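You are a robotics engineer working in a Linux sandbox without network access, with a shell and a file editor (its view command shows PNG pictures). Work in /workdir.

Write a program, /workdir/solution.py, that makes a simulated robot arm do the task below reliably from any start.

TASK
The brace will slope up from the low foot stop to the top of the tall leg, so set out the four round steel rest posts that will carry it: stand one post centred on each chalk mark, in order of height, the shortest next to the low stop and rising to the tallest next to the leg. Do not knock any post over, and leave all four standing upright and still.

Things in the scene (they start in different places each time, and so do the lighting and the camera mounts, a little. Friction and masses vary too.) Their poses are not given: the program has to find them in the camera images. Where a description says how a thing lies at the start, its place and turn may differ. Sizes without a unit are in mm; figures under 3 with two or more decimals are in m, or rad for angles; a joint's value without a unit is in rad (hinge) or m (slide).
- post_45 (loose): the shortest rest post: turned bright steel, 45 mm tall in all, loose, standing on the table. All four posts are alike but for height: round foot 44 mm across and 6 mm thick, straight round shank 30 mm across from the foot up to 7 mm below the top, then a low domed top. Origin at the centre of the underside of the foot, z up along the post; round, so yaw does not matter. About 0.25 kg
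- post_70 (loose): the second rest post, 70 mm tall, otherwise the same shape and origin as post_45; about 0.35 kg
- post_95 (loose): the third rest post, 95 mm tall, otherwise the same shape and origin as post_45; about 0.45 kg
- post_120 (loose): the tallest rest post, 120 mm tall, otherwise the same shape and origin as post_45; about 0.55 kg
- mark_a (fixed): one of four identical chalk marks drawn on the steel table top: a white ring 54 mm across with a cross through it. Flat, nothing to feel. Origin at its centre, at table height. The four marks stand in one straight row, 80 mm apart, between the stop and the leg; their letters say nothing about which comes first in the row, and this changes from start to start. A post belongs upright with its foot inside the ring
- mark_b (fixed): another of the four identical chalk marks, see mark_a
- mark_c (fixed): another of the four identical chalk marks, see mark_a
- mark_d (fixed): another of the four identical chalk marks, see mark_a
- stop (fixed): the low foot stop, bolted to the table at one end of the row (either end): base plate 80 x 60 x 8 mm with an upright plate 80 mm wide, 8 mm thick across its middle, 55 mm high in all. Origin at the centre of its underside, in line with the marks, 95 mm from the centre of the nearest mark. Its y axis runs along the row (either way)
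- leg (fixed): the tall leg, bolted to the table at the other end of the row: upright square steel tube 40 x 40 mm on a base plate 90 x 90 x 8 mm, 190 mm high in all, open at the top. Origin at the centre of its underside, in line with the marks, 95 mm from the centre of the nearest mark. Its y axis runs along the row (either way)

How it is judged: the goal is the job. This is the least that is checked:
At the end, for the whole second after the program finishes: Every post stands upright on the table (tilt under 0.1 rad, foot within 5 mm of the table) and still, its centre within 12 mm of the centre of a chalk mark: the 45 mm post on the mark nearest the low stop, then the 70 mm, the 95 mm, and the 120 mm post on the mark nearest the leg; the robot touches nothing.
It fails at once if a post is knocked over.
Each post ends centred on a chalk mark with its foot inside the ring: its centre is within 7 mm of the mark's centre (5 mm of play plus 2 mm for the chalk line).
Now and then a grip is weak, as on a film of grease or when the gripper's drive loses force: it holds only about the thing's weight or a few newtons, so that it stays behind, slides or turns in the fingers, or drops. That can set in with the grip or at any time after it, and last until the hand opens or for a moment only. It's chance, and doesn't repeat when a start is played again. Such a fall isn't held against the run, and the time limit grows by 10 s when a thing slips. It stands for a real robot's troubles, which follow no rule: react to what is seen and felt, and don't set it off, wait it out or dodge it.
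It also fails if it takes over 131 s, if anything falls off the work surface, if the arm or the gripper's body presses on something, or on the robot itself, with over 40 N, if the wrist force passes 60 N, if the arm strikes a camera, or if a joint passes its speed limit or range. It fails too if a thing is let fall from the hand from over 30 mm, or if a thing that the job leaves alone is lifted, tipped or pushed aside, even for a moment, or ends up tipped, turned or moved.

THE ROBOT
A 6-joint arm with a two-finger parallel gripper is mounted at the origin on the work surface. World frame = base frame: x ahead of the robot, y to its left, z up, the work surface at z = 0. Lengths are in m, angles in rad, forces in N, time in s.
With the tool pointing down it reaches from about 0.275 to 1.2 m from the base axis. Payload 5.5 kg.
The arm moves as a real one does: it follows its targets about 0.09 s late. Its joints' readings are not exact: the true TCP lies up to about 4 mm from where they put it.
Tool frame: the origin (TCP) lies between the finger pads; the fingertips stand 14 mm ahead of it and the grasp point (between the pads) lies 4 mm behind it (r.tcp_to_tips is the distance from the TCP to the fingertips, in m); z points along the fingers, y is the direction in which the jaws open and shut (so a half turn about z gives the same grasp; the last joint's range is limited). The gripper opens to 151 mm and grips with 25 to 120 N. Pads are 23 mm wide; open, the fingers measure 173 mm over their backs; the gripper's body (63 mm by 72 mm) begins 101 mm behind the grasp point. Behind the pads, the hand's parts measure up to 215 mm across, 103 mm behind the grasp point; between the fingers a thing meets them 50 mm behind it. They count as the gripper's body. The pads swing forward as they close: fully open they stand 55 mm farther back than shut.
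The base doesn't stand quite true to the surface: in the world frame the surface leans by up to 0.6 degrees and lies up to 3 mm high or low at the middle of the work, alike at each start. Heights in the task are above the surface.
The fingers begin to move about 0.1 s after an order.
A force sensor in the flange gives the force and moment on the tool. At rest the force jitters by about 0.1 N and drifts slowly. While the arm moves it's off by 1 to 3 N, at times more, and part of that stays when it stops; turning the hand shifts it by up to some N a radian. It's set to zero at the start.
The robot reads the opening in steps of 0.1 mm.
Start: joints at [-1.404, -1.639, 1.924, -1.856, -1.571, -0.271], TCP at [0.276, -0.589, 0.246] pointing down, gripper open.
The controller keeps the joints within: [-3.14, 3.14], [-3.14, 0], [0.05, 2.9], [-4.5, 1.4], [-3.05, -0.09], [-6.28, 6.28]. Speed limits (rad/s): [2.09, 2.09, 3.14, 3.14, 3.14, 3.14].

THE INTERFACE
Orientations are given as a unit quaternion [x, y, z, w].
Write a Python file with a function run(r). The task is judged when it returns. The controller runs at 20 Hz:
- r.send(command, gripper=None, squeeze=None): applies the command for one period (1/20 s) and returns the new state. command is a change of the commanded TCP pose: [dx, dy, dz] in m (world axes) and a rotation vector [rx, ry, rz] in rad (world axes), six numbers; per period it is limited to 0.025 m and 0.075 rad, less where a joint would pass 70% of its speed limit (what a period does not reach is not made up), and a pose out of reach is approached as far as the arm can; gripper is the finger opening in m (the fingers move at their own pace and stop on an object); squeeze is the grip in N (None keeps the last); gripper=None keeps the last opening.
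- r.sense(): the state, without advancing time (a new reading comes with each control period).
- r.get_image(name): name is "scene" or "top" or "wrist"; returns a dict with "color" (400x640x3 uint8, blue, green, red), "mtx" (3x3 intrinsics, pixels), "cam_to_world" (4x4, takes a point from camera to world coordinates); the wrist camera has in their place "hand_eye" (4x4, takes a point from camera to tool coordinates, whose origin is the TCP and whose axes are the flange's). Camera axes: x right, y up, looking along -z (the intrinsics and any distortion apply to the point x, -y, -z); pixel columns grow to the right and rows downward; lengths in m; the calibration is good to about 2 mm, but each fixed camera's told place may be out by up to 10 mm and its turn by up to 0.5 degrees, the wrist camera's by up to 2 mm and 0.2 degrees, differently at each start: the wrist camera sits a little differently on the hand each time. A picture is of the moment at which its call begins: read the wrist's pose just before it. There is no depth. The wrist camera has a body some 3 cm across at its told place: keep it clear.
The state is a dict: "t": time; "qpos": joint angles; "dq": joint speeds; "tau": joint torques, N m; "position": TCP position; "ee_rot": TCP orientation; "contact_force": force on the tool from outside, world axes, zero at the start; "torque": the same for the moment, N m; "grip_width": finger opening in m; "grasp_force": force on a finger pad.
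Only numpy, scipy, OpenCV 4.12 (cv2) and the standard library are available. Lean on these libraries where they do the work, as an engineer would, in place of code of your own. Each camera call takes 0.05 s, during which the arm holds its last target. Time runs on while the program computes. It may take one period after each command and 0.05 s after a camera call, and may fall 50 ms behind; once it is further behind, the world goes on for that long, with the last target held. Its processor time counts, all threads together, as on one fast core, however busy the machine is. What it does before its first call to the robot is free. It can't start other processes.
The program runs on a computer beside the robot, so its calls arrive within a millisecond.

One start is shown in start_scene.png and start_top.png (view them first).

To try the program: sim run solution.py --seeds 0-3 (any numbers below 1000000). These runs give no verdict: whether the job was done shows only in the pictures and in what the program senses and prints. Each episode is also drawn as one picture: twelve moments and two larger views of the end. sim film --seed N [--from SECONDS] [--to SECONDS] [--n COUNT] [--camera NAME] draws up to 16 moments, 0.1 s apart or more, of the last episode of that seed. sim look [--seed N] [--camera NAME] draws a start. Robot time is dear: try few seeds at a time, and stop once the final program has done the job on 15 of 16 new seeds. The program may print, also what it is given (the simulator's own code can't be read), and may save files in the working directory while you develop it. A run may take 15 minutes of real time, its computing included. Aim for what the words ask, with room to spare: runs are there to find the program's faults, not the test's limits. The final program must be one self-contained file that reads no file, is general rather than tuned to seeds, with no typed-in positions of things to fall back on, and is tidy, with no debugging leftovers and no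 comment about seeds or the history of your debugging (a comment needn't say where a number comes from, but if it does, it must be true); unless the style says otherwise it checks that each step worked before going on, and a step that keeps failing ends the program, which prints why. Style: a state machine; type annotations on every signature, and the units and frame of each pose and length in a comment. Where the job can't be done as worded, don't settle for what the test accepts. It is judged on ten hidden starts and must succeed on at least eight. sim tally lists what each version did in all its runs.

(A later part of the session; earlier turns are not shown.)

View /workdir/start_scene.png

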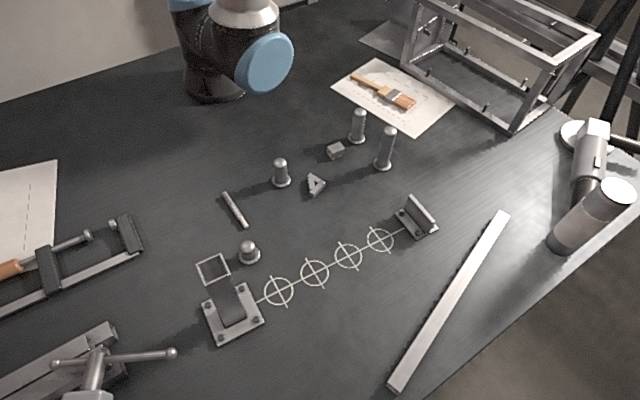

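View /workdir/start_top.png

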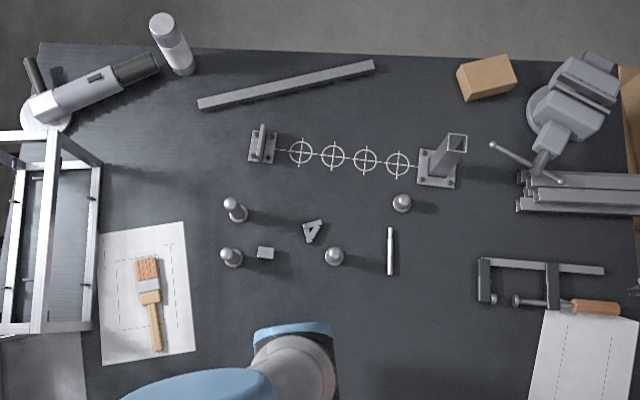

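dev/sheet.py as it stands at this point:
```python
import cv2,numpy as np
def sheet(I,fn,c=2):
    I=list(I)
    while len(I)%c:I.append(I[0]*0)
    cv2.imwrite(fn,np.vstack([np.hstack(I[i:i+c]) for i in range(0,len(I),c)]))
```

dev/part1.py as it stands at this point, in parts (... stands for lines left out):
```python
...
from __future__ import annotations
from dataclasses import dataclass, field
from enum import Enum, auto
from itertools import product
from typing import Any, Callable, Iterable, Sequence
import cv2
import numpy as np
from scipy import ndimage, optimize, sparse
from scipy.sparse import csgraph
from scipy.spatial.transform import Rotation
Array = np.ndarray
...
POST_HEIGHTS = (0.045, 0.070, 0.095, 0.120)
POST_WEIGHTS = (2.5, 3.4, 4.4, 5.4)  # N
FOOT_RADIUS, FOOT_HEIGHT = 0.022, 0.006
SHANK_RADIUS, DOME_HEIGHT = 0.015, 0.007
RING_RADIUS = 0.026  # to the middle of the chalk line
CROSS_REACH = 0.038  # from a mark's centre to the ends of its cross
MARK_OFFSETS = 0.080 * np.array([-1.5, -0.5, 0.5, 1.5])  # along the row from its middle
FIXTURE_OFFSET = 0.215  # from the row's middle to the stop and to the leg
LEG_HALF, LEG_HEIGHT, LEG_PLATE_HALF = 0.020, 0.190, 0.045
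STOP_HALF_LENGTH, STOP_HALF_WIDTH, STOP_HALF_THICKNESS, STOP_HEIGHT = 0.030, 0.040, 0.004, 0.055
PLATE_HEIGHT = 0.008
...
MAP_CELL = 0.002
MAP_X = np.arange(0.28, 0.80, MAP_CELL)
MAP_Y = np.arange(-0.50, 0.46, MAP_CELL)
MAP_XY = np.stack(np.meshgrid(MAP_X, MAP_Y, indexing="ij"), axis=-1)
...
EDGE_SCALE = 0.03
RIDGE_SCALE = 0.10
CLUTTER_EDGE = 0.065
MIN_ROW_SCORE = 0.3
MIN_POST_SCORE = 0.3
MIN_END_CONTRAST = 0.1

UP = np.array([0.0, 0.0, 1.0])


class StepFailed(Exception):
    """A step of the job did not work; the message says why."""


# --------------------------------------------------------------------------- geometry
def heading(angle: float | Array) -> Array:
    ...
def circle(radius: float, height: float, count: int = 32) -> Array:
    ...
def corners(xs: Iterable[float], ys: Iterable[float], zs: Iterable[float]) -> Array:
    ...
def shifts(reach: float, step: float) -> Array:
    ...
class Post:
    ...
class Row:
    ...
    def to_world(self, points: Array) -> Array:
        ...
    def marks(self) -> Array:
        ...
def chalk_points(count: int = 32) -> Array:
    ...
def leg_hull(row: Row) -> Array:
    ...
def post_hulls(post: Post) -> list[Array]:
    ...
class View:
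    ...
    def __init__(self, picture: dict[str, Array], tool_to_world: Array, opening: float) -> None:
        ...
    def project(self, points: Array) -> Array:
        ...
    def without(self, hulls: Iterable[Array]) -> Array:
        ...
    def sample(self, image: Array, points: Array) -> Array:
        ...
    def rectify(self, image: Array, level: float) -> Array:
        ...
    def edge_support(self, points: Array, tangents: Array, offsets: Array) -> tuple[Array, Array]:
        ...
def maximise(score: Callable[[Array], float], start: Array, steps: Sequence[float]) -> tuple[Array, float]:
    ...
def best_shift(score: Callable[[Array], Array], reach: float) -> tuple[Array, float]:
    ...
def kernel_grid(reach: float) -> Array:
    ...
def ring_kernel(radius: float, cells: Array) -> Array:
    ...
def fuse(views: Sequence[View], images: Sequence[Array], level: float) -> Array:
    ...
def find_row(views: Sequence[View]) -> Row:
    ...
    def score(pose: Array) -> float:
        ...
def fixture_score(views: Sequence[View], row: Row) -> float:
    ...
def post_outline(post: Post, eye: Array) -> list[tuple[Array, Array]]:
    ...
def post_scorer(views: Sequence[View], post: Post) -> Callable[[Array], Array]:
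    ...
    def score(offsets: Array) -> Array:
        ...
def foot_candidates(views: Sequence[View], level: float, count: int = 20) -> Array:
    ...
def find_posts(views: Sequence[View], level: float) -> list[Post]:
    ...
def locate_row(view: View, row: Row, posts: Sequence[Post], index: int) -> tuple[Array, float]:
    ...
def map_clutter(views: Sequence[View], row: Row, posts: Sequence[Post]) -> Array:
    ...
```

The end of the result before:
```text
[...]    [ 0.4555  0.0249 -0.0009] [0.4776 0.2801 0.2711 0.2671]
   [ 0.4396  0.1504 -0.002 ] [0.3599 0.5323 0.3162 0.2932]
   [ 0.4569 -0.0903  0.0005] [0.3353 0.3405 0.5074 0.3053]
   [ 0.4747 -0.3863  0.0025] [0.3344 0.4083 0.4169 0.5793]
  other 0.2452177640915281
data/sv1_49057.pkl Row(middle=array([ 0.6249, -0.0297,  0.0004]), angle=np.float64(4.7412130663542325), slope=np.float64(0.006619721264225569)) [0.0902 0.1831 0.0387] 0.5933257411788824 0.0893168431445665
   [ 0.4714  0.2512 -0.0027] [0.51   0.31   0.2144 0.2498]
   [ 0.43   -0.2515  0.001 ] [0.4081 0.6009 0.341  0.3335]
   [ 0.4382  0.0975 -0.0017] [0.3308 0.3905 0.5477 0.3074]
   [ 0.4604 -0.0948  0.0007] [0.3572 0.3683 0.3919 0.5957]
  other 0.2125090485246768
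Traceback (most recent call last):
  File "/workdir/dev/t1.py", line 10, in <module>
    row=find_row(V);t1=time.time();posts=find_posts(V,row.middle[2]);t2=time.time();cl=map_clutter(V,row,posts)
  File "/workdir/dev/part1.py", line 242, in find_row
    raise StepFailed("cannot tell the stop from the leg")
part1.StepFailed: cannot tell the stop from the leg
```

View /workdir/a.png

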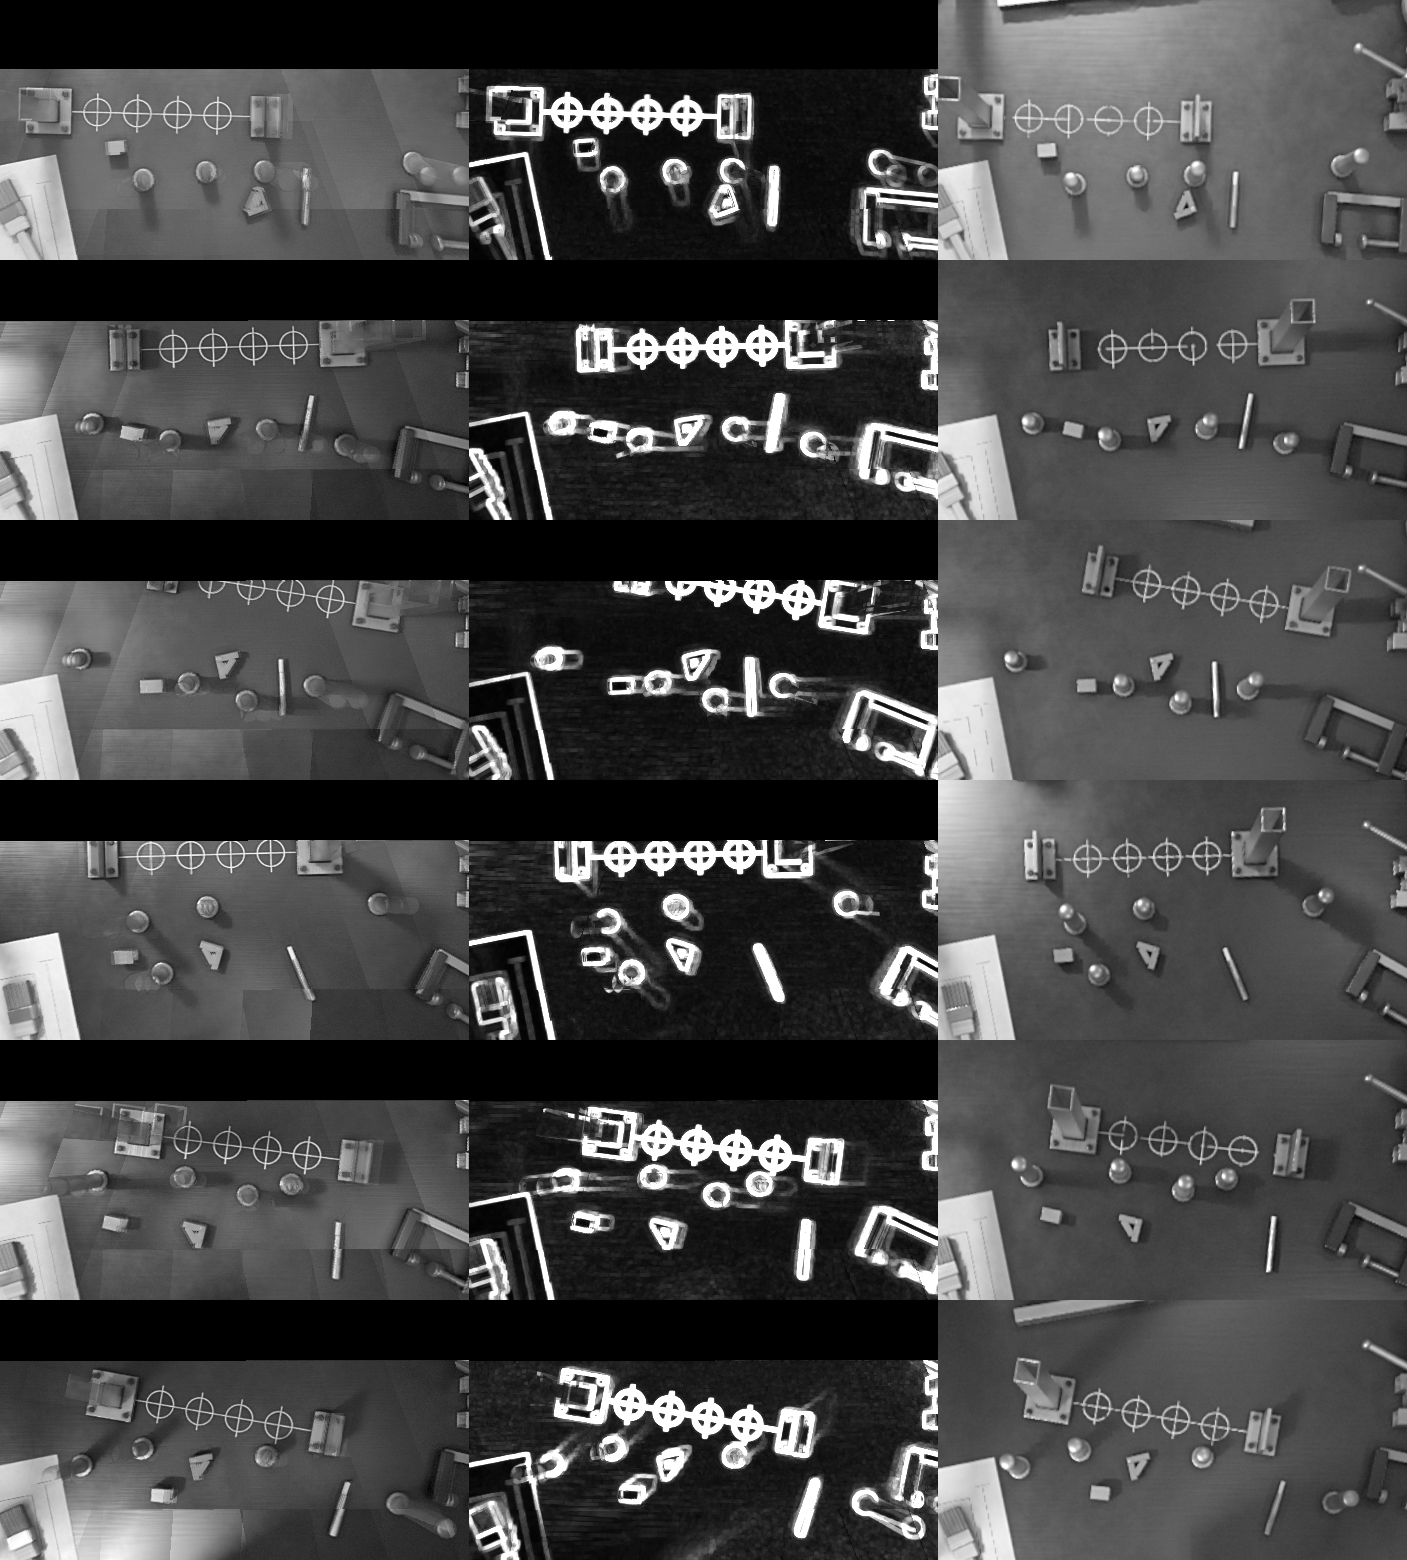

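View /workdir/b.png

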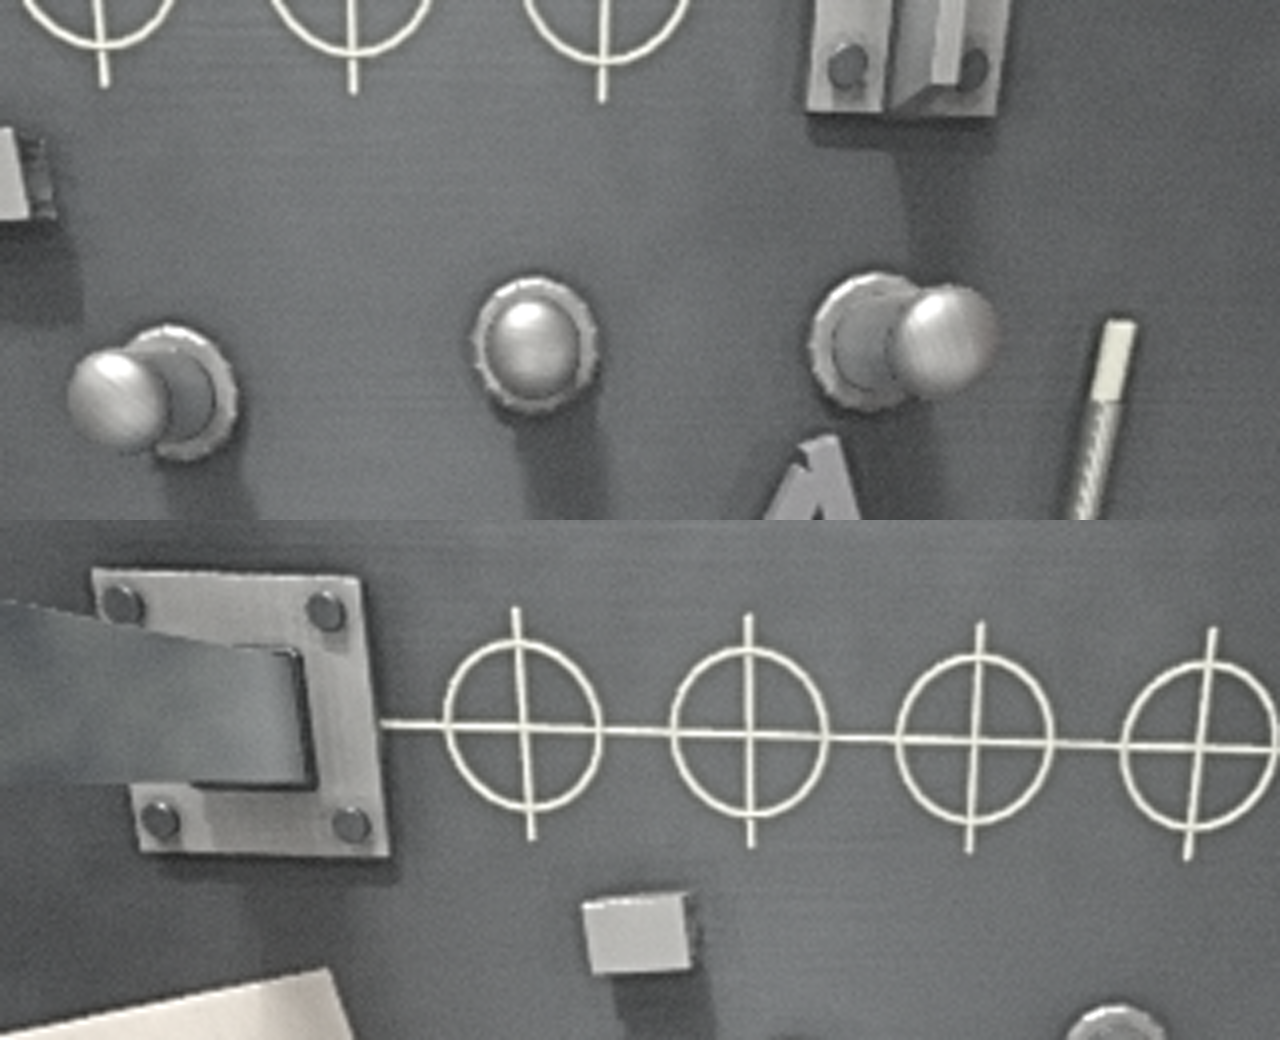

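```bash
cd /workdir; sed -i "s/^    D=pickle/    if 'sv2' in f: continue\n    D=pickle/" dev/t1.py; OMP_NUM_THREADS=1 python3 dev/t1.py
```

View /workdir/a.png

View /workdir/b.png

```text
data/sv0_49057.pkl Row(middle=array([ 0.5708,  0.1221, -0.0018]), angle=np.float64(1.5430166826365705), slope=np.float64(-0.005058518523966231)) [0.1029 0.2798 0.0625] 0.632581077688628 0.1934718551081896
   [ 0.4555  0.0249 -0.0009] [0.4776 0.2801 0.2711 0.2671]
   [ 0.4396  0.1504 -0.002 ] [0.3599 0.5323 0.3162 0.2932]
   [ 0.4569 -0.0903  0.0005] [0.3353 0.3405 0.5074 0.3053]
   [ 0.4747 -0.3863  0.0025] [0.3344 0.4083 0.4169 0.5793]
  other 0.2452177640915281
data/sv1_49057.pkl Row(middle=array([ 0.6249, -0.0297,  0.0004]), angle=np.float64(4.7412130663542325), slope=np.float64(0.006619721264225569)) [0.0963 0.1907 0.0409] 0.5933257411788824 0.0893168431445665
   [ 0.4714  0.2512 -0.0027] [0.51   0.31   0.2144 0.2498]
   [ 0.43   -0.2515  0.001 ] [0.4081 0.6009 0.341  0.3335]
   [ 0.4382  0.0975 -0.0017] [0.3308 0.3905 0.5477 0.3074]
   [ 0.4604 -0.0948  0.0007] [0.3572 0.3683 0.3919 0.5957]
  other 0.2125090485246768
data/sv3_49057.pkl Row(middle=array([ 0.6502,  0.0152, -0.002 ]), angle=np.float64(4.738910741671889), slope=np.float64(0.008845859593039044)) [0.0809 0.1957 0.0426] 0.5766664664295056 0.12156817713090257
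   [ 0.5458  0.0226 -0.002 ] [0.5429 0.3428 0.3079 0.2866]
   [ 0.4123  0.1129 -0.0028] [0.3295 0.6049 0.3211 0.3318]
   [ 0.5516 -0.3191  0.0007] [0.3992 0.4427 0.6003 0.3892]
   [ 0.5159  0.1619 -0.0035] [0.4119 0.4077 0.452  0.6208]
  other 0.3499666568502647
data/sv4_49057.pkl Row(middle=array([ 0.5838, -0.0578, -0.0004]), angle=np.float64(1.4408888313018962), slope=np.float64(-0.010876478176114755)) [0.0756 0.1975 0.0412] 0.601850558578018 0.12408468086951607
   [ 0.5104 -0.1447  0.    ] [0.5632 0.3333 0.2947 0.2949]
   [ 0.525   0.0679 -0.0029] [0.4143 0.5321 0.3565 0.2869]
   [ 0.4881 -0.0575 -0.0001] [0.3593 0.3707 0.5629 0.3321]
   [ 0.5174  0.2458 -0.0041] [0.3885 0.3799 0.4047 0.5457]
  other 0.19534327600222506
data/sv5_49057.pkl Row(middle=array([ 0.5695, -0.0016,  0.0004]), angle=np.float64(1.3976643861914), slope=np.float64(-0.006826647974252709)) [0.0693 0.1997 0.0373] 0.6524986876059395 0.14237093884742996
   [ 0.4869 -0.0947  0.0014] [0.5724 0.3247 0.2719 0.2571]
   [0.5019 0.1506 0.001 ] [0.3928 0.5826 0.3754 0.3152]
   [ 0.4681  0.2753 -0.0039] [0.3854 0.396  0.5393 0.364 ]
   [ 0.3944 -0.3545  0.0033] [0.3942 0.4396 0.4394 0.7006]
  other 0.3698293690547663
```

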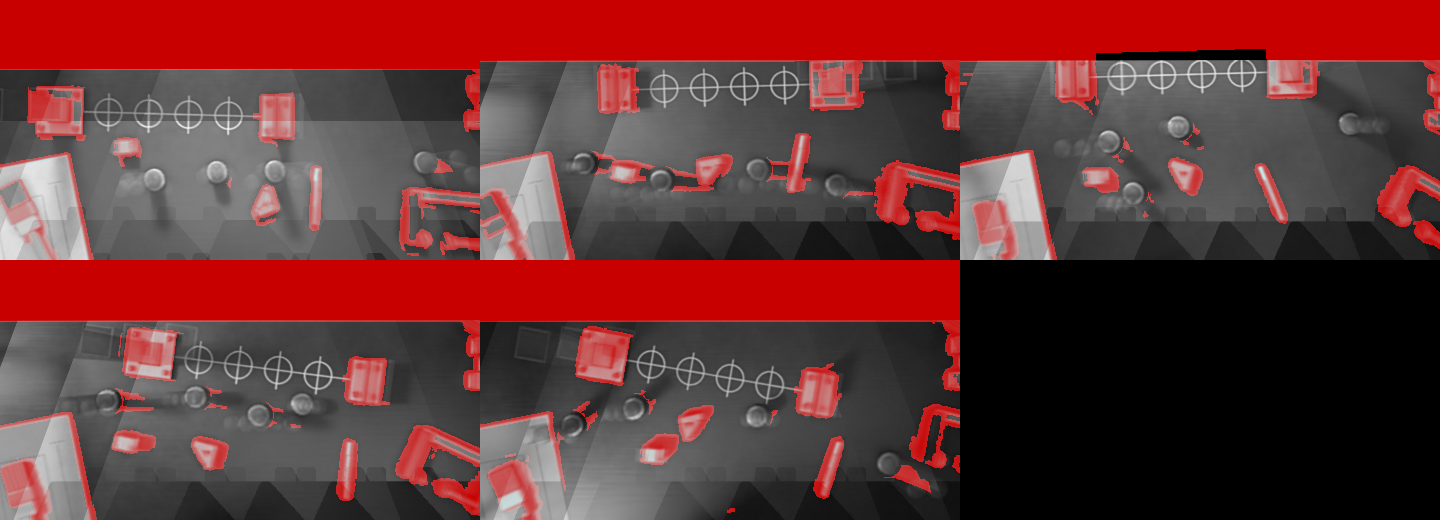

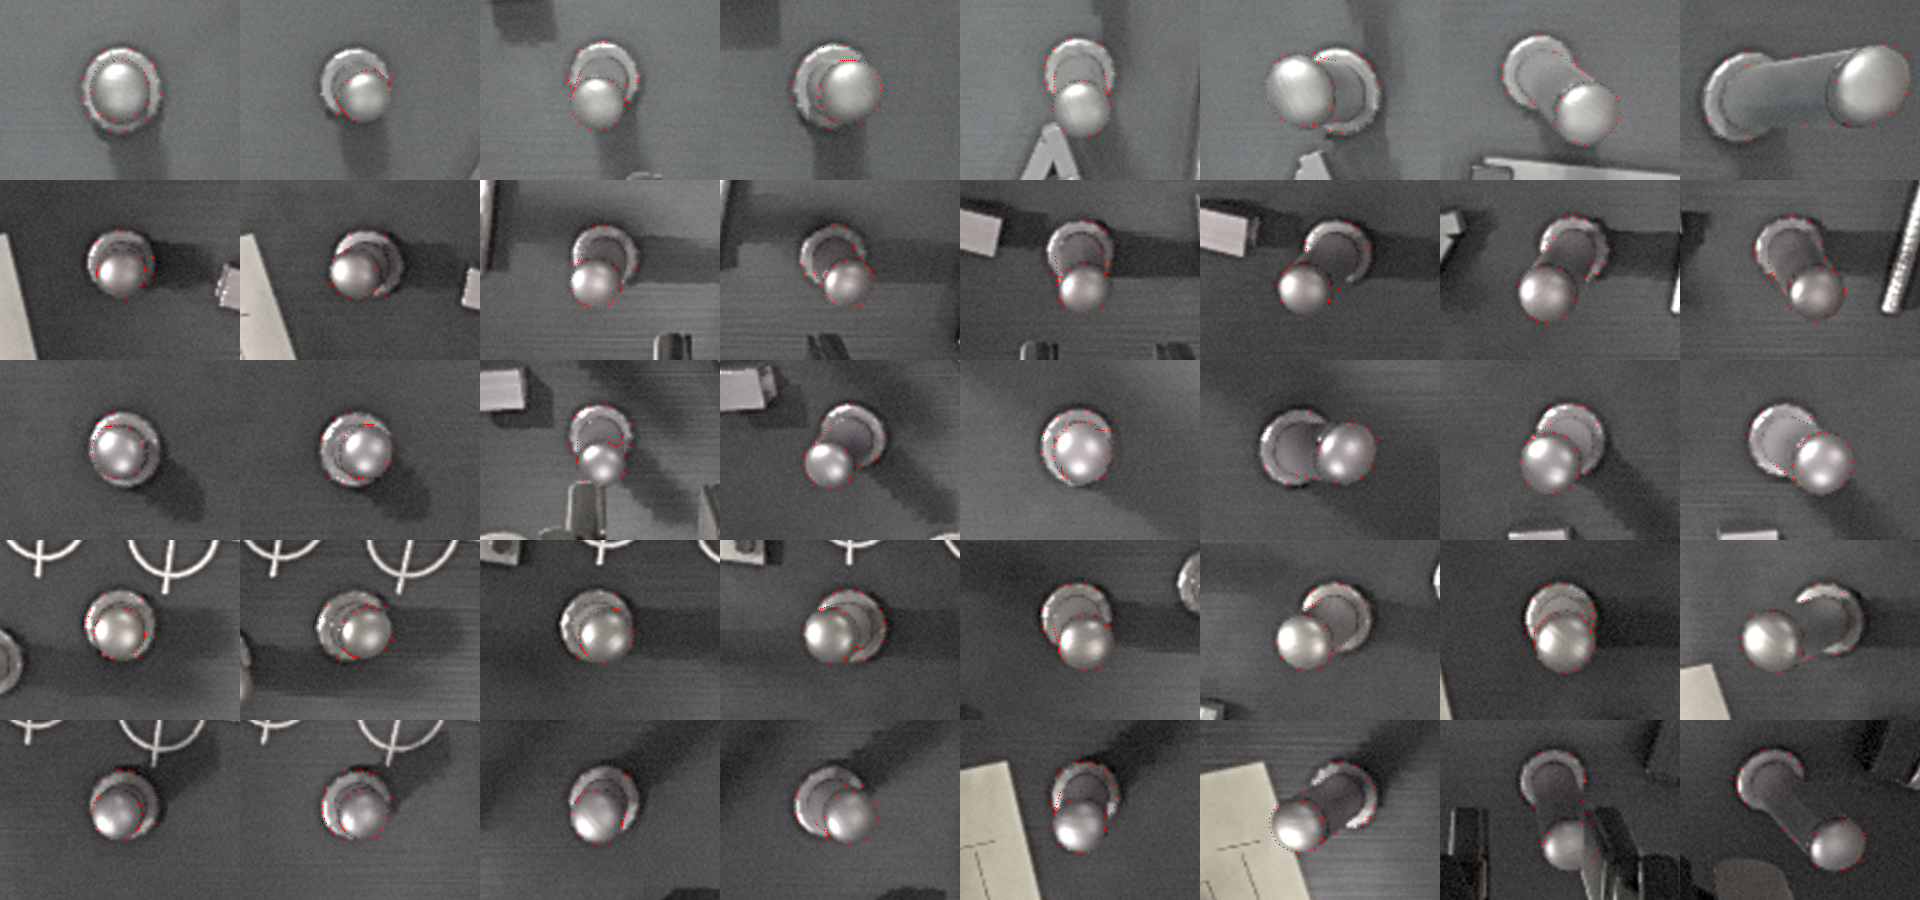

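```bash
cd /workdir; python3 - <<'E'
s=open('dev/part1.py').read()
s=s.replace('''UP = np.array([0.0, 0.0, 1.0])
''','''# How the hand works (m; heights above the table unless said otherwise).
SURVEY_POSES = [(x, y, 0.29, 0.0) for x, ys in ((0.42, (-0.33, -0.14, 0.05, 0.24)), (0.56, (0.24, 0.05, -0.14, -0.33)))
                for y in ys]  # TCP x, y, z (m, world) and yaw (rad)
TRANSIT_HEIGHT = 0.24  # of the TCP, which puts the empty fingers over the leg
LOOK_ABOVE = 0.045  # of the TCP over a post's top
GRIP_BELOW_TOP, LOWEST_GRIP = 0.030, 0.028  # of the TCP on a post
CARRY_HEIGHT = 0.010  # of the foot: a post that slips from here stays standing
CLUTTER_HEIGHT = 0.035  # allowed for the odd things lying about
SIDE_MARGIN, WANTED_GAP = 0.005, 0.025
OPEN, SHUT = 0.050, 0.020
SQUEEZE = 50.0  # N
PLACE_TOLERANCE = 0.003  # between a post's centre and its mark's

PERIOD = 0.05  # s
FREE_SPEED, NEAR_SPEED, CARRY_SPEED, TOUCH_SPEED = 0.33, 0.10, 0.07, 0.005  # m/s
YAW_LENGTH = 0.33  # m of travel that take as long as one rad of yaw
BUMP_FORCE = 10.0  # N
MAX_GRIPS = 6  # for one post
MAX_SURVEYS = 3

UP = np.array([0.0, 0.0, 1.0])
''')
open('dev/part1.py','w').write(s)
E
cat > dev/part2.py <<'E'

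# --------------------------------------------------------------------------- planning

@dataclass
class Scene:
    """What the survey found, kept up to date as posts are moved."""
    row: Row
    posts: list[Post]  # shortest first, like the marks
    clutter: Array  # on the map's grid
    plane: Array = field(init=False)  # the table's world z (m) at the row's middle, and its slopes

    def __post_init__(self) -> None:
        points = np.vstack([self.row.marks(), [post.base for post in self.posts]])
        terms = np.column_stack([np.ones(len(points)), points[:, :2] - self.row.middle[:2]])
        level_prior = np.diag([0.0, 0.1, 0.1])
        self.plane = np.linalg.lstsq(np.vstack([terms, level_prior]), np.r_[points[:, 2], 0, 0, 0], rcond=None)[0]

    def on_table(self, points: Array) -> Array:
        """The table's points (m, world) under the given ones (m, world)."""
        level = self.plane[0] + (points[..., :2] - self.row.middle[:2]) @ self.plane[1:]
        return np.concatenate([points[..., :2], level[..., None]], axis=-1)

    def heights(self, moving: Post) -> Array:
        """Map of how high (m above the table) everything but the given post stands."""
        along, across = ((MAP_XY - self.row.middle[:2]) @ heading(self.row.angle + turn)[:2]
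                         for turn in (0, np.pi / 2))
        boxes = [(FIXTURE_OFFSET, LEG_HALF, LEG_HALF, LEG_HEIGHT),
                 (FIXTURE_OFFSET, LEG_PLATE_HALF, LEG_PLATE_HALF, CLUTTER_HEIGHT),
                 (-FIXTURE_OFFSET, STOP_HALF_LENGTH, STOP_HALF_WIDTH, STOP_HEIGHT)]
        layers = [CLUTTER_HEIGHT * self.clutter]
        layers += [top * ((np.abs(along - centre) <= half_length) & (np.abs(across) <= half_width))
                   for centre, half_length, half_width, top in boxes]
        for post in self.posts:
            if post is not moving:
                distance = np.linalg.norm(MAP_XY - post.base[:2], axis=2)
                layers += [FOOT_HEIGHT * (distance <= FOOT_RADIUS), post.height * (distance <= SHANK_RADIUS)]
        return np.max(layers, axis=0).astype(np.float32)


def grip_height(post: Post) -> float:
    """Height (m) of the TCP over the foot's underside when the post is held."""
    return max(post.height - GRIP_BELOW_TOP, LOWEST_GRIP)


def hand_gaps(offsets: Array, yaw: float) -> list[tuple[Array, float]]:
    """For each part of the open hand: its horizontal distance (m) from points, and its underside (m over the TCP).

    The points are offsets from the TCP (m, world axes) as complex numbers x + iy.
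    """
    local = offsets * np.exp(-1j * yaw)
    parts = [(0.0, 0.012, OPEN / 2 + 0.012, -0.014),  # pads: centre x, half x, half y, underside
             (0.0, 0.022, OPEN / 2 + 0.033, 0.015),  # finger links
             (0.0, 0.037, 0.037, 0.095),  # body
             (0.06, 0.060, 0.040, 0.160)]  # camera and its bracket
    return [(np.hypot(np.maximum(np.abs(local.real - centre) - half_x, 0), np.maximum(np.abs(local.imag) - half_y, 0)),
             underside) for centre, half_x, half_y, underside in parts]


def choose_yaw(scene: Scene, post: Post, mark: Array) -> float:
    """The yaw (rad) that leaves the hand most room both at the post and at its mark (m, world)."""
    heights = scene.heights(post)
    cells, tops = MAP_XY[heights > 0] @ (1, 1j), heights[heights > 0]
    nearby = []
    for place in (post.base, mark):
        offsets = cells - complex(*place[:2])
        nearby.append((offsets[np.abs(offsets) < 0.16], tops[np.abs(offsets) < 0.16]))

    def merit(yaw: float) -> float:
        room = [gap[top > grip_height(post) + underside - SIDE_MARGIN].min(initial=WANTED_GAP)
                for offsets, top in nearby for gap, underside in hand_gaps(offsets, yaw)]
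        return min(room) + 0.2 * sum(room) - 0.002 * abs(yaw)

    return max(np.radians(np.arange(-90, 91, 15)), key=merit)


def plan_carry(scene: Scene, post: Post, mark: Array, yaw: float) -> Array:
    """Path of the foot (m, world) to just over the mark: low round things, and over them only if hemmed in."""
    heights = scene.heights(post)
    cells = kernel_grid(0.14)
    lift = np.full(heights.shape, CARRY_HEIGHT)
    parts = [(gap, grip_height(post) + underside) for gap, underside in hand_gaps(cells, yaw)]
    for gap, underside in [(np.abs(cells) - FOOT_RADIUS, 0.0), *parts]:
        below = cv2.dilate(heights, (gap <= SIDE_MARGIN).astype(np.uint8))
        lift = np.maximum(lift, below + CARRY_HEIGHT - underside)
    lift, places = lift[::2, ::2], MAP_XY[::2, ::2].reshape(-1, 2)
    room = ndimage.distance_transform_edt(lift <= CARRY_HEIGHT, sampling=2 * MAP_CELL)
    cost = (1 + 6 * np.maximum(1 - room / WANTED_GAP, 0) ** 2 + 600 * (lift - CARRY_HEIGHT)).ravel()

    nodes = np.arange(lift.size).reshape(lift.shape)
    sources, targets, lengths = [], [], []
    for step in ((0, 1), (1, 0), (1, 1), (1, -1), (1, 2), (2, 1), (1, -2), (2, -1)):
        sources.append(nodes[2:-2, 2:-2].ravel())
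        targets.append(sources[-1] + step[0] * lift.shape[1] + step[1])
        lengths.append(np.hypot(*step) * (cost[sources[-1]] + cost[targets[-1]]))
    graph = sparse.csr_matrix((np.concatenate(lengths), (np.concatenate(sources), np.concatenate(targets))),
                              shape=(lift.size, lift.size))
    start, goal = (int(np.argmin(np.linalg.norm(places - end[:2], axis=1))) for end in (post.base, mark))
    _, toward_goal = csgraph.dijkstra(graph, directed=False, indices=goal, return_predecessors=True)
    route = [start]
    while route[-1] != goal:
        route.append(toward_goal[route[-1]])
        if route[-1] < 0:
            raise StepFailed("the post or its mark is off the mapped part of the table")

    track = np.vstack([post.base[:2], places[route[1:-1]], mark[:2]])
    needed = lift.ravel()[[start, *route[1:-1], goal]]
    travelled = np.r_[0, np.cumsum(np.linalg.norm(np.diff(track, axis=0), axis=1))]
    ramped = np.max(needed - 2 * np.maximum(np.abs(travelled[:, None] - travelled) - SIDE_MARGIN, 0), axis=1)
    path = scene.on_table(track) + np.outer(ramped, UP)
    return np.vstack([path, scene.on_table(mark) + CARRY_HEIGHT * UP])


# ---------------------------------------------------------------------------- the arm

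class Arm:
    """Smooth moves of the downward-pointing hand, and its senses."""

    def __init__(self, robot: Any) -> None:
        self.robot = robot
        self.state = robot.sense()
        self.target = self.measured()  # commanded TCP x, y, z (m, world) and yaw (rad)

    def measured(self) -> Array:
        """The TCP's x, y, z (m, world) and yaw (rad) as the joints give them."""
        x_axis = Rotation.from_quat(self.state["ee_rot"]).as_matrix()[:, 0]
        return np.r_[self.state["position"], np.arctan2(x_axis[1], x_axis[0])]

    @property
    def force(self) -> Array:
        """Force on the tool (N, world axes)."""
        return self.state["contact_force"]

    def step(self, pose: Array, opening: float | None = None) -> None:
        """Command a pose (m, world; rad) and a jaw opening (m) for one period."""
        change = pose - self.target
        self.state = self.robot.send(np.r_[change[:3], 0.0, 0.0, change[3]], gripper=opening, squeeze=SQUEEZE)
        self.target = np.array(pose)

    def rest(self, periods: int = 4) -> Array:
        """Hold still; returns the force (N, world axes) felt at the end."""
        forces = []
        for _ in range(periods):
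            self.step(self.target)
            forces.append(self.force)
        return np.mean(forces[-2:], axis=0)

    def follow(self, points: Sequence[Array], speed: float, alarm: Callable[[], bool],
               yaws: Sequence[float] | None = None, blend: int = 8) -> bool:
        """Move the TCP through points (m, world) at speed (m/s), easing over blend periods.

        Returns False, with the hand held where it then is, if alarm() came true on the way.
        """
        yaws = np.full(len(points), self.target[3]) if yaws is None else yaws
        poses = np.vstack([self.target, np.column_stack([points, yaws])])
        legs = np.diff(poses, axis=0)
        along = np.r_[0, np.cumsum(np.maximum(np.linalg.norm(legs[:, :3], axis=1), YAW_LENGTH * np.abs(legs[:, 3])))]
        stations = np.linspace(0, along[-1], int(along[-1] / (speed * PERIOD)) + 2)
        window = np.hanning(blend + 2)[1:-1]
        stations = np.pad(stations, blend - 1, mode="edge")
        samples = [np.convolve(np.interp(stations, along, values), window / window.sum(), "valid")
                   for values in poses.T]
        for pose in np.column_stack(samples)[1:]:
            self.step(pose)
            if alarm():
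                self.step(np.r_[self.state["position"], self.target[3]])
                return False
        return True

    def bump_alarm(self) -> Callable[[], bool]:
        """An alarm for the hand meeting something from now on."""
        before = self.force
        return lambda: np.linalg.norm(self.force - before) > BUMP_FORCE

    def travel(self, points: Sequence[Array], yaws: Sequence[float] | None = None, speed: float = FREE_SPEED) -> None:
        """Move the empty hand through points (m, world) and check that it arrived."""
        if not self.follow(points, speed, self.bump_alarm(), yaws):
            self.follow([self.target[:3] + 0.02 * UP], NEAR_SPEED, lambda: False)
            raise StepFailed("the hand met something on its way")
        self.rest(3)
        if np.linalg.norm(self.state["position"] - self.target[:3]) > 0.002:
            self.target = self.measured()
            raise StepFailed("the arm did not reach its target")

    def move_jaws(self, opening: float) -> None:
        """Ease the jaws toward an opening (m) and wait until they stop."""
        start = self.state["grip_width"]
        for width in np.linspace(start, opening, 9)[1:]:
            self.step(self.target, width)
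        for _ in range(30):
            before = self.state["grip_width"]
            self.rest(2)
            if abs(self.state["grip_width"] - before) < 0.0003:
                return

    def look(self) -> View:
        """Take a wrist picture."""
        self.state = self.robot.sense()
        picture = self.robot.get_image("wrist")
        tool_to_world = np.eye(4)
        tool_to_world[:3, :3] = Rotation.from_quat(self.state["ee_rot"]).as_matrix()
        tool_to_world[:3, 3] = self.state["position"]
        return View(picture, tool_to_world, self.state["grip_width"])


# ------------------------------------------------------------------ the state machine

class State(Enum):
    SURVEY = auto()
    APPROACH = auto()
    INSPECT = auto()
    GRIP = auto()
    LIFT = auto()
    CARRY = auto()
    ALIGN = auto()
    SET_DOWN = auto()
    RELEASE = auto()
    FINAL_CHECK = auto()
    DONE = auto()


class Job:
    """The states of the job: each method does one step, checks it and names the next."""

    def __init__(self, robot: Any) -> None:
        self.arm = Arm(robot)
        self.scene: Scene
        self.to_do: list[int] = []  # indices of the posts not yet seen on their marks; the last is in work
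        self.surveys = 0
        self.grips = [0] * len(POST_HEIGHTS)
        self.empty_force = np.zeros(3)  # N, world axes: felt just before the jaws shut
        self.laden_force = np.zeros(3)  # N, world axes: felt with the post hanging still

    @property
    def post(self) -> Post:
        return self.scene.posts[self.to_do[-1]]

    @property
    def mark(self) -> Array:
        """Where the post in work belongs (m, world)."""
        return self.scene.on_table(self.scene.row.marks()[self.to_do[-1]])

    def say(self, message: str) -> None:
        print(f"{self.arm.state['t']:6.1f} s  {message}")

    def run(self) -> None:
        steps = {State.SURVEY: self.survey, State.APPROACH: self.approach, State.INSPECT: self.inspect,
                 State.GRIP: self.grip, State.LIFT: self.lift, State.CARRY: self.carry, State.ALIGN: self.align,
                 State.SET_DOWN: self.set_down, State.RELEASE: self.release, State.FINAL_CHECK: self.final_check}
        state = State.SURVEY
        while state is not State.DONE:
            try:
                state = steps[state]()
            except StepFailed as failure:
                self.say(f"{state.name} failed: {failure}")
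                if self.surveys >= MAX_SURVEYS:
                    self.say("giving up")
                    return
                state = State.SURVEY
        self.say("all four posts stand on their marks")

    def go_over(self, point: Array, yaw: float) -> None:
        """Take the empty hand to a point (m, world) and yaw (rad) by way of a safe height."""
        here = self.arm.target
        top = max(TRANSIT_HEIGHT, here[2], point[2])
        self.arm.travel([np.r_[here[:2], top], np.r_[point[:2], top], point], [here[3], yaw, yaw])

    def survey(self) -> State:
        self.surveys += 1
        self.arm.step(self.arm.target, OPEN)
        views = []
        for pose in SURVEY_POSES:
            self.go_over(np.array(pose[:3]), pose[3])
            views.append(self.arm.look())
        row = find_row(views)
        posts = find_posts(views, row.middle[2])
        self.scene = Scene(row, posts, map_clutter(views, row, posts))
        self.to_do = list(range(len(posts)))
        return State.APPROACH

    def approach(self) -> State:
        post = self.post
        self.go_over(post.base + (post.height + LOOK_ABOVE) * UP, choose_yaw(self.scene, post, self.mark))
        return State.INSPECT

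    def inspect(self) -> State:
        """Find the post under the hand, and see whether it is on its mark."""
        post, view = self.post, self.arm.look()
        offset, fit = best_shift(post_scorer([view], post), 0.04)
        self.say(f"DBG inspect {post.height} off {offset*1e3} fit {fit:.2f} yaw {self.arm.target[3]:.2f}")
        if fit < MIN_POST_SCORE:
            raise StepFailed(f"the {post.height * 1e3:.0f} mm post is not seen under the hand")
        post.base = self.scene.on_table(post.base + offset)
        if np.linalg.norm(offset) > 0.01:
            return State.APPROACH
        if np.linalg.norm(post.base - self.mark) < 0.012:
            mark, fit = locate_row(view, self.scene.row, self.scene.posts, self.to_do[-1])
            miss = np.linalg.norm((post.base - mark)[:2])
            self.say(f"DBG miss {(post.base - mark)*1e3} fit {fit:.2f}")
            self.say(f"the {post.height * 1e3:.0f} mm post stands {miss * 1e3:.1f} mm from its mark")
            if miss < PLACE_TOLERANCE:
                self.to_do.pop()
                return State.APPROACH if self.to_do else State.FINAL_CHECK
        return State.GRIP

    def grip(self) -> State:
        arm, post = self.arm, self.post
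        self.grips[self.to_do[-1]] += 1
        if self.grips[self.to_do[-1]] > MAX_GRIPS:
            raise StepFailed("too many grips")
        arm.travel([np.r_[post.base[:2], arm.target[2]], post.base + grip_height(post) * UP], speed=NEAR_SPEED)
        self.empty_force = arm.rest(2)
        arm.move_jaws(SHUT)
        self.say(f"DBG grip {arm.state['grip_width']} {arm.state['grasp_force']} {arm.force-self.empty_force}")
        if abs(arm.state["grip_width"] - 2 * SHANK_RADIUS) > 0.003:
            self.say("the jaws did not shut on the shank")
            return State.RELEASE
        return State.LIFT

    def lift(self) -> State:
        arm = self.arm
        arm.follow([arm.target[:3] + CARRY_HEIGHT * UP], CARRY_SPEED, lambda: False)
        self.laden_force = arm.rest(5)
        self.say(f"DBG lift {self.laden_force-self.empty_force}")
        arm.look()
        if self.empty_force[2] - self.laden_force[2] < 0.5 * self.post.weight:
            self.say("the post stayed behind")
            return State.RELEASE
        return State.CARRY

    def slipping(self) -> bool:
        change = self.arm.force - self.laden_force
        return change[2] > 0.7 * self.post.weight or np.linalg.norm(change) > 6

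    def carry(self) -> State:
        arm, post = self.arm, self.post
        path = plan_carry(self.scene, post, self.mark, arm.target[3])
        self.say(f"DBG carry len {np.linalg.norm(np.diff(path,axis=0),axis=1).sum():.3f} top {path[:,2].max():.3f}")
        if not arm.follow(path + grip_height(post) * UP, CARRY_SPEED, self.slipping):
            self.say("the post slipped")
            arm.rest(6); arm.look()
            return State.RELEASE
        return State.ALIGN

    def align(self) -> State:
        arm, post = self.arm, self.post
        arm.rest(4)
        post.base = arm.target[:3] - grip_height(post) * UP
        view = arm.look()
        offset, fit = best_shift(post_scorer([view], post), 0.006)
        post.base = post.base + offset
        mark, chalk_fit = locate_row(view, self.scene.row, self.scene.posts, self.to_do[-1])
        self.say(f"DBG align post {offset*1e3} {fit:.2f} mark {(mark-self.mark)*1e3} {chalk_fit:.2f}")
        if fit > MIN_POST_SCORE and chalk_fit > MIN_ROW_SCORE:
            arm.follow([arm.target[:3] + np.r_[(mark - post.base)[:2], -0.005]], CARRY_SPEED, lambda: False, blend=5)
        return State.SET_DOWN

    def set_down(self) -> State:
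        arm, post = self.arm, self.post
        before = arm.rest(3)
        lowest = self.scene.on_table(arm.target[:3]) + (grip_height(post) - 0.006) * UP
        missed = arm.follow([lowest], TOUCH_SPEED, lambda: arm.force[2] - before[2] > post.weight + 1, blend=2)
        self.say(f"DBG down {missed} {(arm.target[2]-lowest[2]-.006)*1e3:.1f} {arm.force-before}")
        return State.RELEASE

    def release(self) -> State:
        arm, post = self.arm, self.post
        arm.move_jaws(OPEN)
        post.base = self.scene.on_table(arm.target[:3])
        arm.travel([post.base + (post.height + LOOK_ABOVE) * UP], speed=NEAR_SPEED * 1.5)
        return State.INSPECT

    def final_check(self) -> State:
        self.go_over(np.r_[self.scene.row.middle[:2] - (0.04, 0), TRANSIT_HEIGHT], 0.0)
        self.arm.look()
        return State.DONE


def run(r: Any) -> None:
    """Do the job on the robot r."""
    cv2.setNumThreads(1)
    Job(r).run()
E
cat > dev/wrap.py <<'E'


_run = run
def run(r):
    import pickle, hashlib
    np.set_printoptions(precision=2, suppress=True)
    log = dict(states=[], imgs=[])
    class P:
        tcp_to_tips = r.tcp_to_tips
        def sense(s): return r.sense()
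        def send(s, c, gripper=None, squeeze=None):
            st = r.send(c, gripper=gripper, squeeze=squeeze); log['states'].append(st); return st
        def get_image(s, n):
            st = r.sense(); d = r.get_image(n); log['imgs'].append(dict(d, state=st)); return d
    try: _run(P())
    finally:
        k = hashlib.md5(log['imgs'][0]['hand_eye'].tobytes()).hexdigest()[:4] + '_%d' % len(log['states'])
        print('log', k); pickle.dump(log, open(f'data/run_{k}.pkl', 'wb'))
E
cat dev/part1.py dev/part2.py > solution.py; cat solution.py dev/wrap.py > dev/logged.py
cat > dev/t2.py <<'E'
import pickle,glob,sys,time,cv2,numpy as np
sys.path.insert(0,'dev');sys.path.insert(0,'.');from sheet import *
from solution import *
cv2.setNumThreads(1)
def mk(d):
    T=np.eye(4);T[:3,:3]=Rotation.from_quat(d['state']['ee_rot']).as_matrix();T[:3,3]=d['state']['position']
    return View(d,T,d['state']['grip_width'])
if __name__=='__main__':
  out=[]
  for f in sys.argv[1:]:
    D=pickle.load(open(f,'rb'));D=D[2:] if 'sv' in f else D['imgs'][:8]
    V=[mk(d) for d in D]
    row=find_row(V);posts=find_posts(V,row.middle[2]);sc=Scene(row,posts,map_clutter(V,row,posts))
    o=cv2.cvtColor(np.clip(np.exp(fuse(V,[v.brightness for v in V],0)*1.1)-20,0,255).astype(np.uint8),8);o[sc.clutter,2]=160
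    s=[]
    for i in (3,2,1,0):
        t=time.time();m=row.marks()[i];y=choose_yaw(sc,posts[i],m);p=plan_carry(sc,posts[i],m,y);posts[i].base=m
        h=p[:,2]-sc.on_table(p)[:,2]
        s.append('%4d %.2fm h%.3f %.2fs'%(np.degrees(y),np.linalg.norm(np.diff(p,axis=0),axis=1).sum(),h.max(),time.time()-t))
        for q,hh in zip(p,h):cv2.circle(o,(int((q[1]-MAP_Y[0])/MAP_CELL),int((q[0]-MAP_X[0])/MAP_CELL)),1,(0,255,0) if hh<.0101 else (0,255,255),-1)
    print(f[5:],' | '.join(s),sc.plane.round(4));out.append(o[::-1,::-1])
  sheet(out,'a.png',3)
E
python3 dev/t2.py data/sv[01345]*
```

View /workdir/a.png

```text
sv0_49057.pkl  -59 0.88m h0.010 0.11s |  -59 0.29m h0.010 0.09s |   59 0.15m h0.010 0.09s |   59 0.12m h0.010 0.09s [-0.0018 -0.0017 -0.0078]
sv1_49057.pkl  -59 0.20m h0.010 0.09s |  -59 0.48m h0.010 0.09s |   45 0.58m h0.019 0.09s |  -90 0.83m h0.031 0.09s [ 0.0003  0.004  -0.0074]
sv3_49057.pkl  -59 0.34m h0.010 0.09s |  -59 0.35m h0.010 0.09s |   59 0.26m h0.010 0.09s |   59 0.19m h0.010 0.09s [-0.002   0.0003 -0.0081]
sv4_49057.pkl   59 1.03m h0.010 0.09s |   45 0.12m h0.010 0.09s |  -90 0.82m h0.075 0.09s |  -59 0.09m h0.010 0.09s [-0.0006  0.0013 -0.011 ]
sv5_49057.pkl   59 0.66m h0.010 0.09s |   45 0.63m h0.045 0.09s |  -59 0.57m h0.010 0.09s |   75 0.08m h0.010 0.09s [ 0.0005  0.0026 -0.0092]
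```

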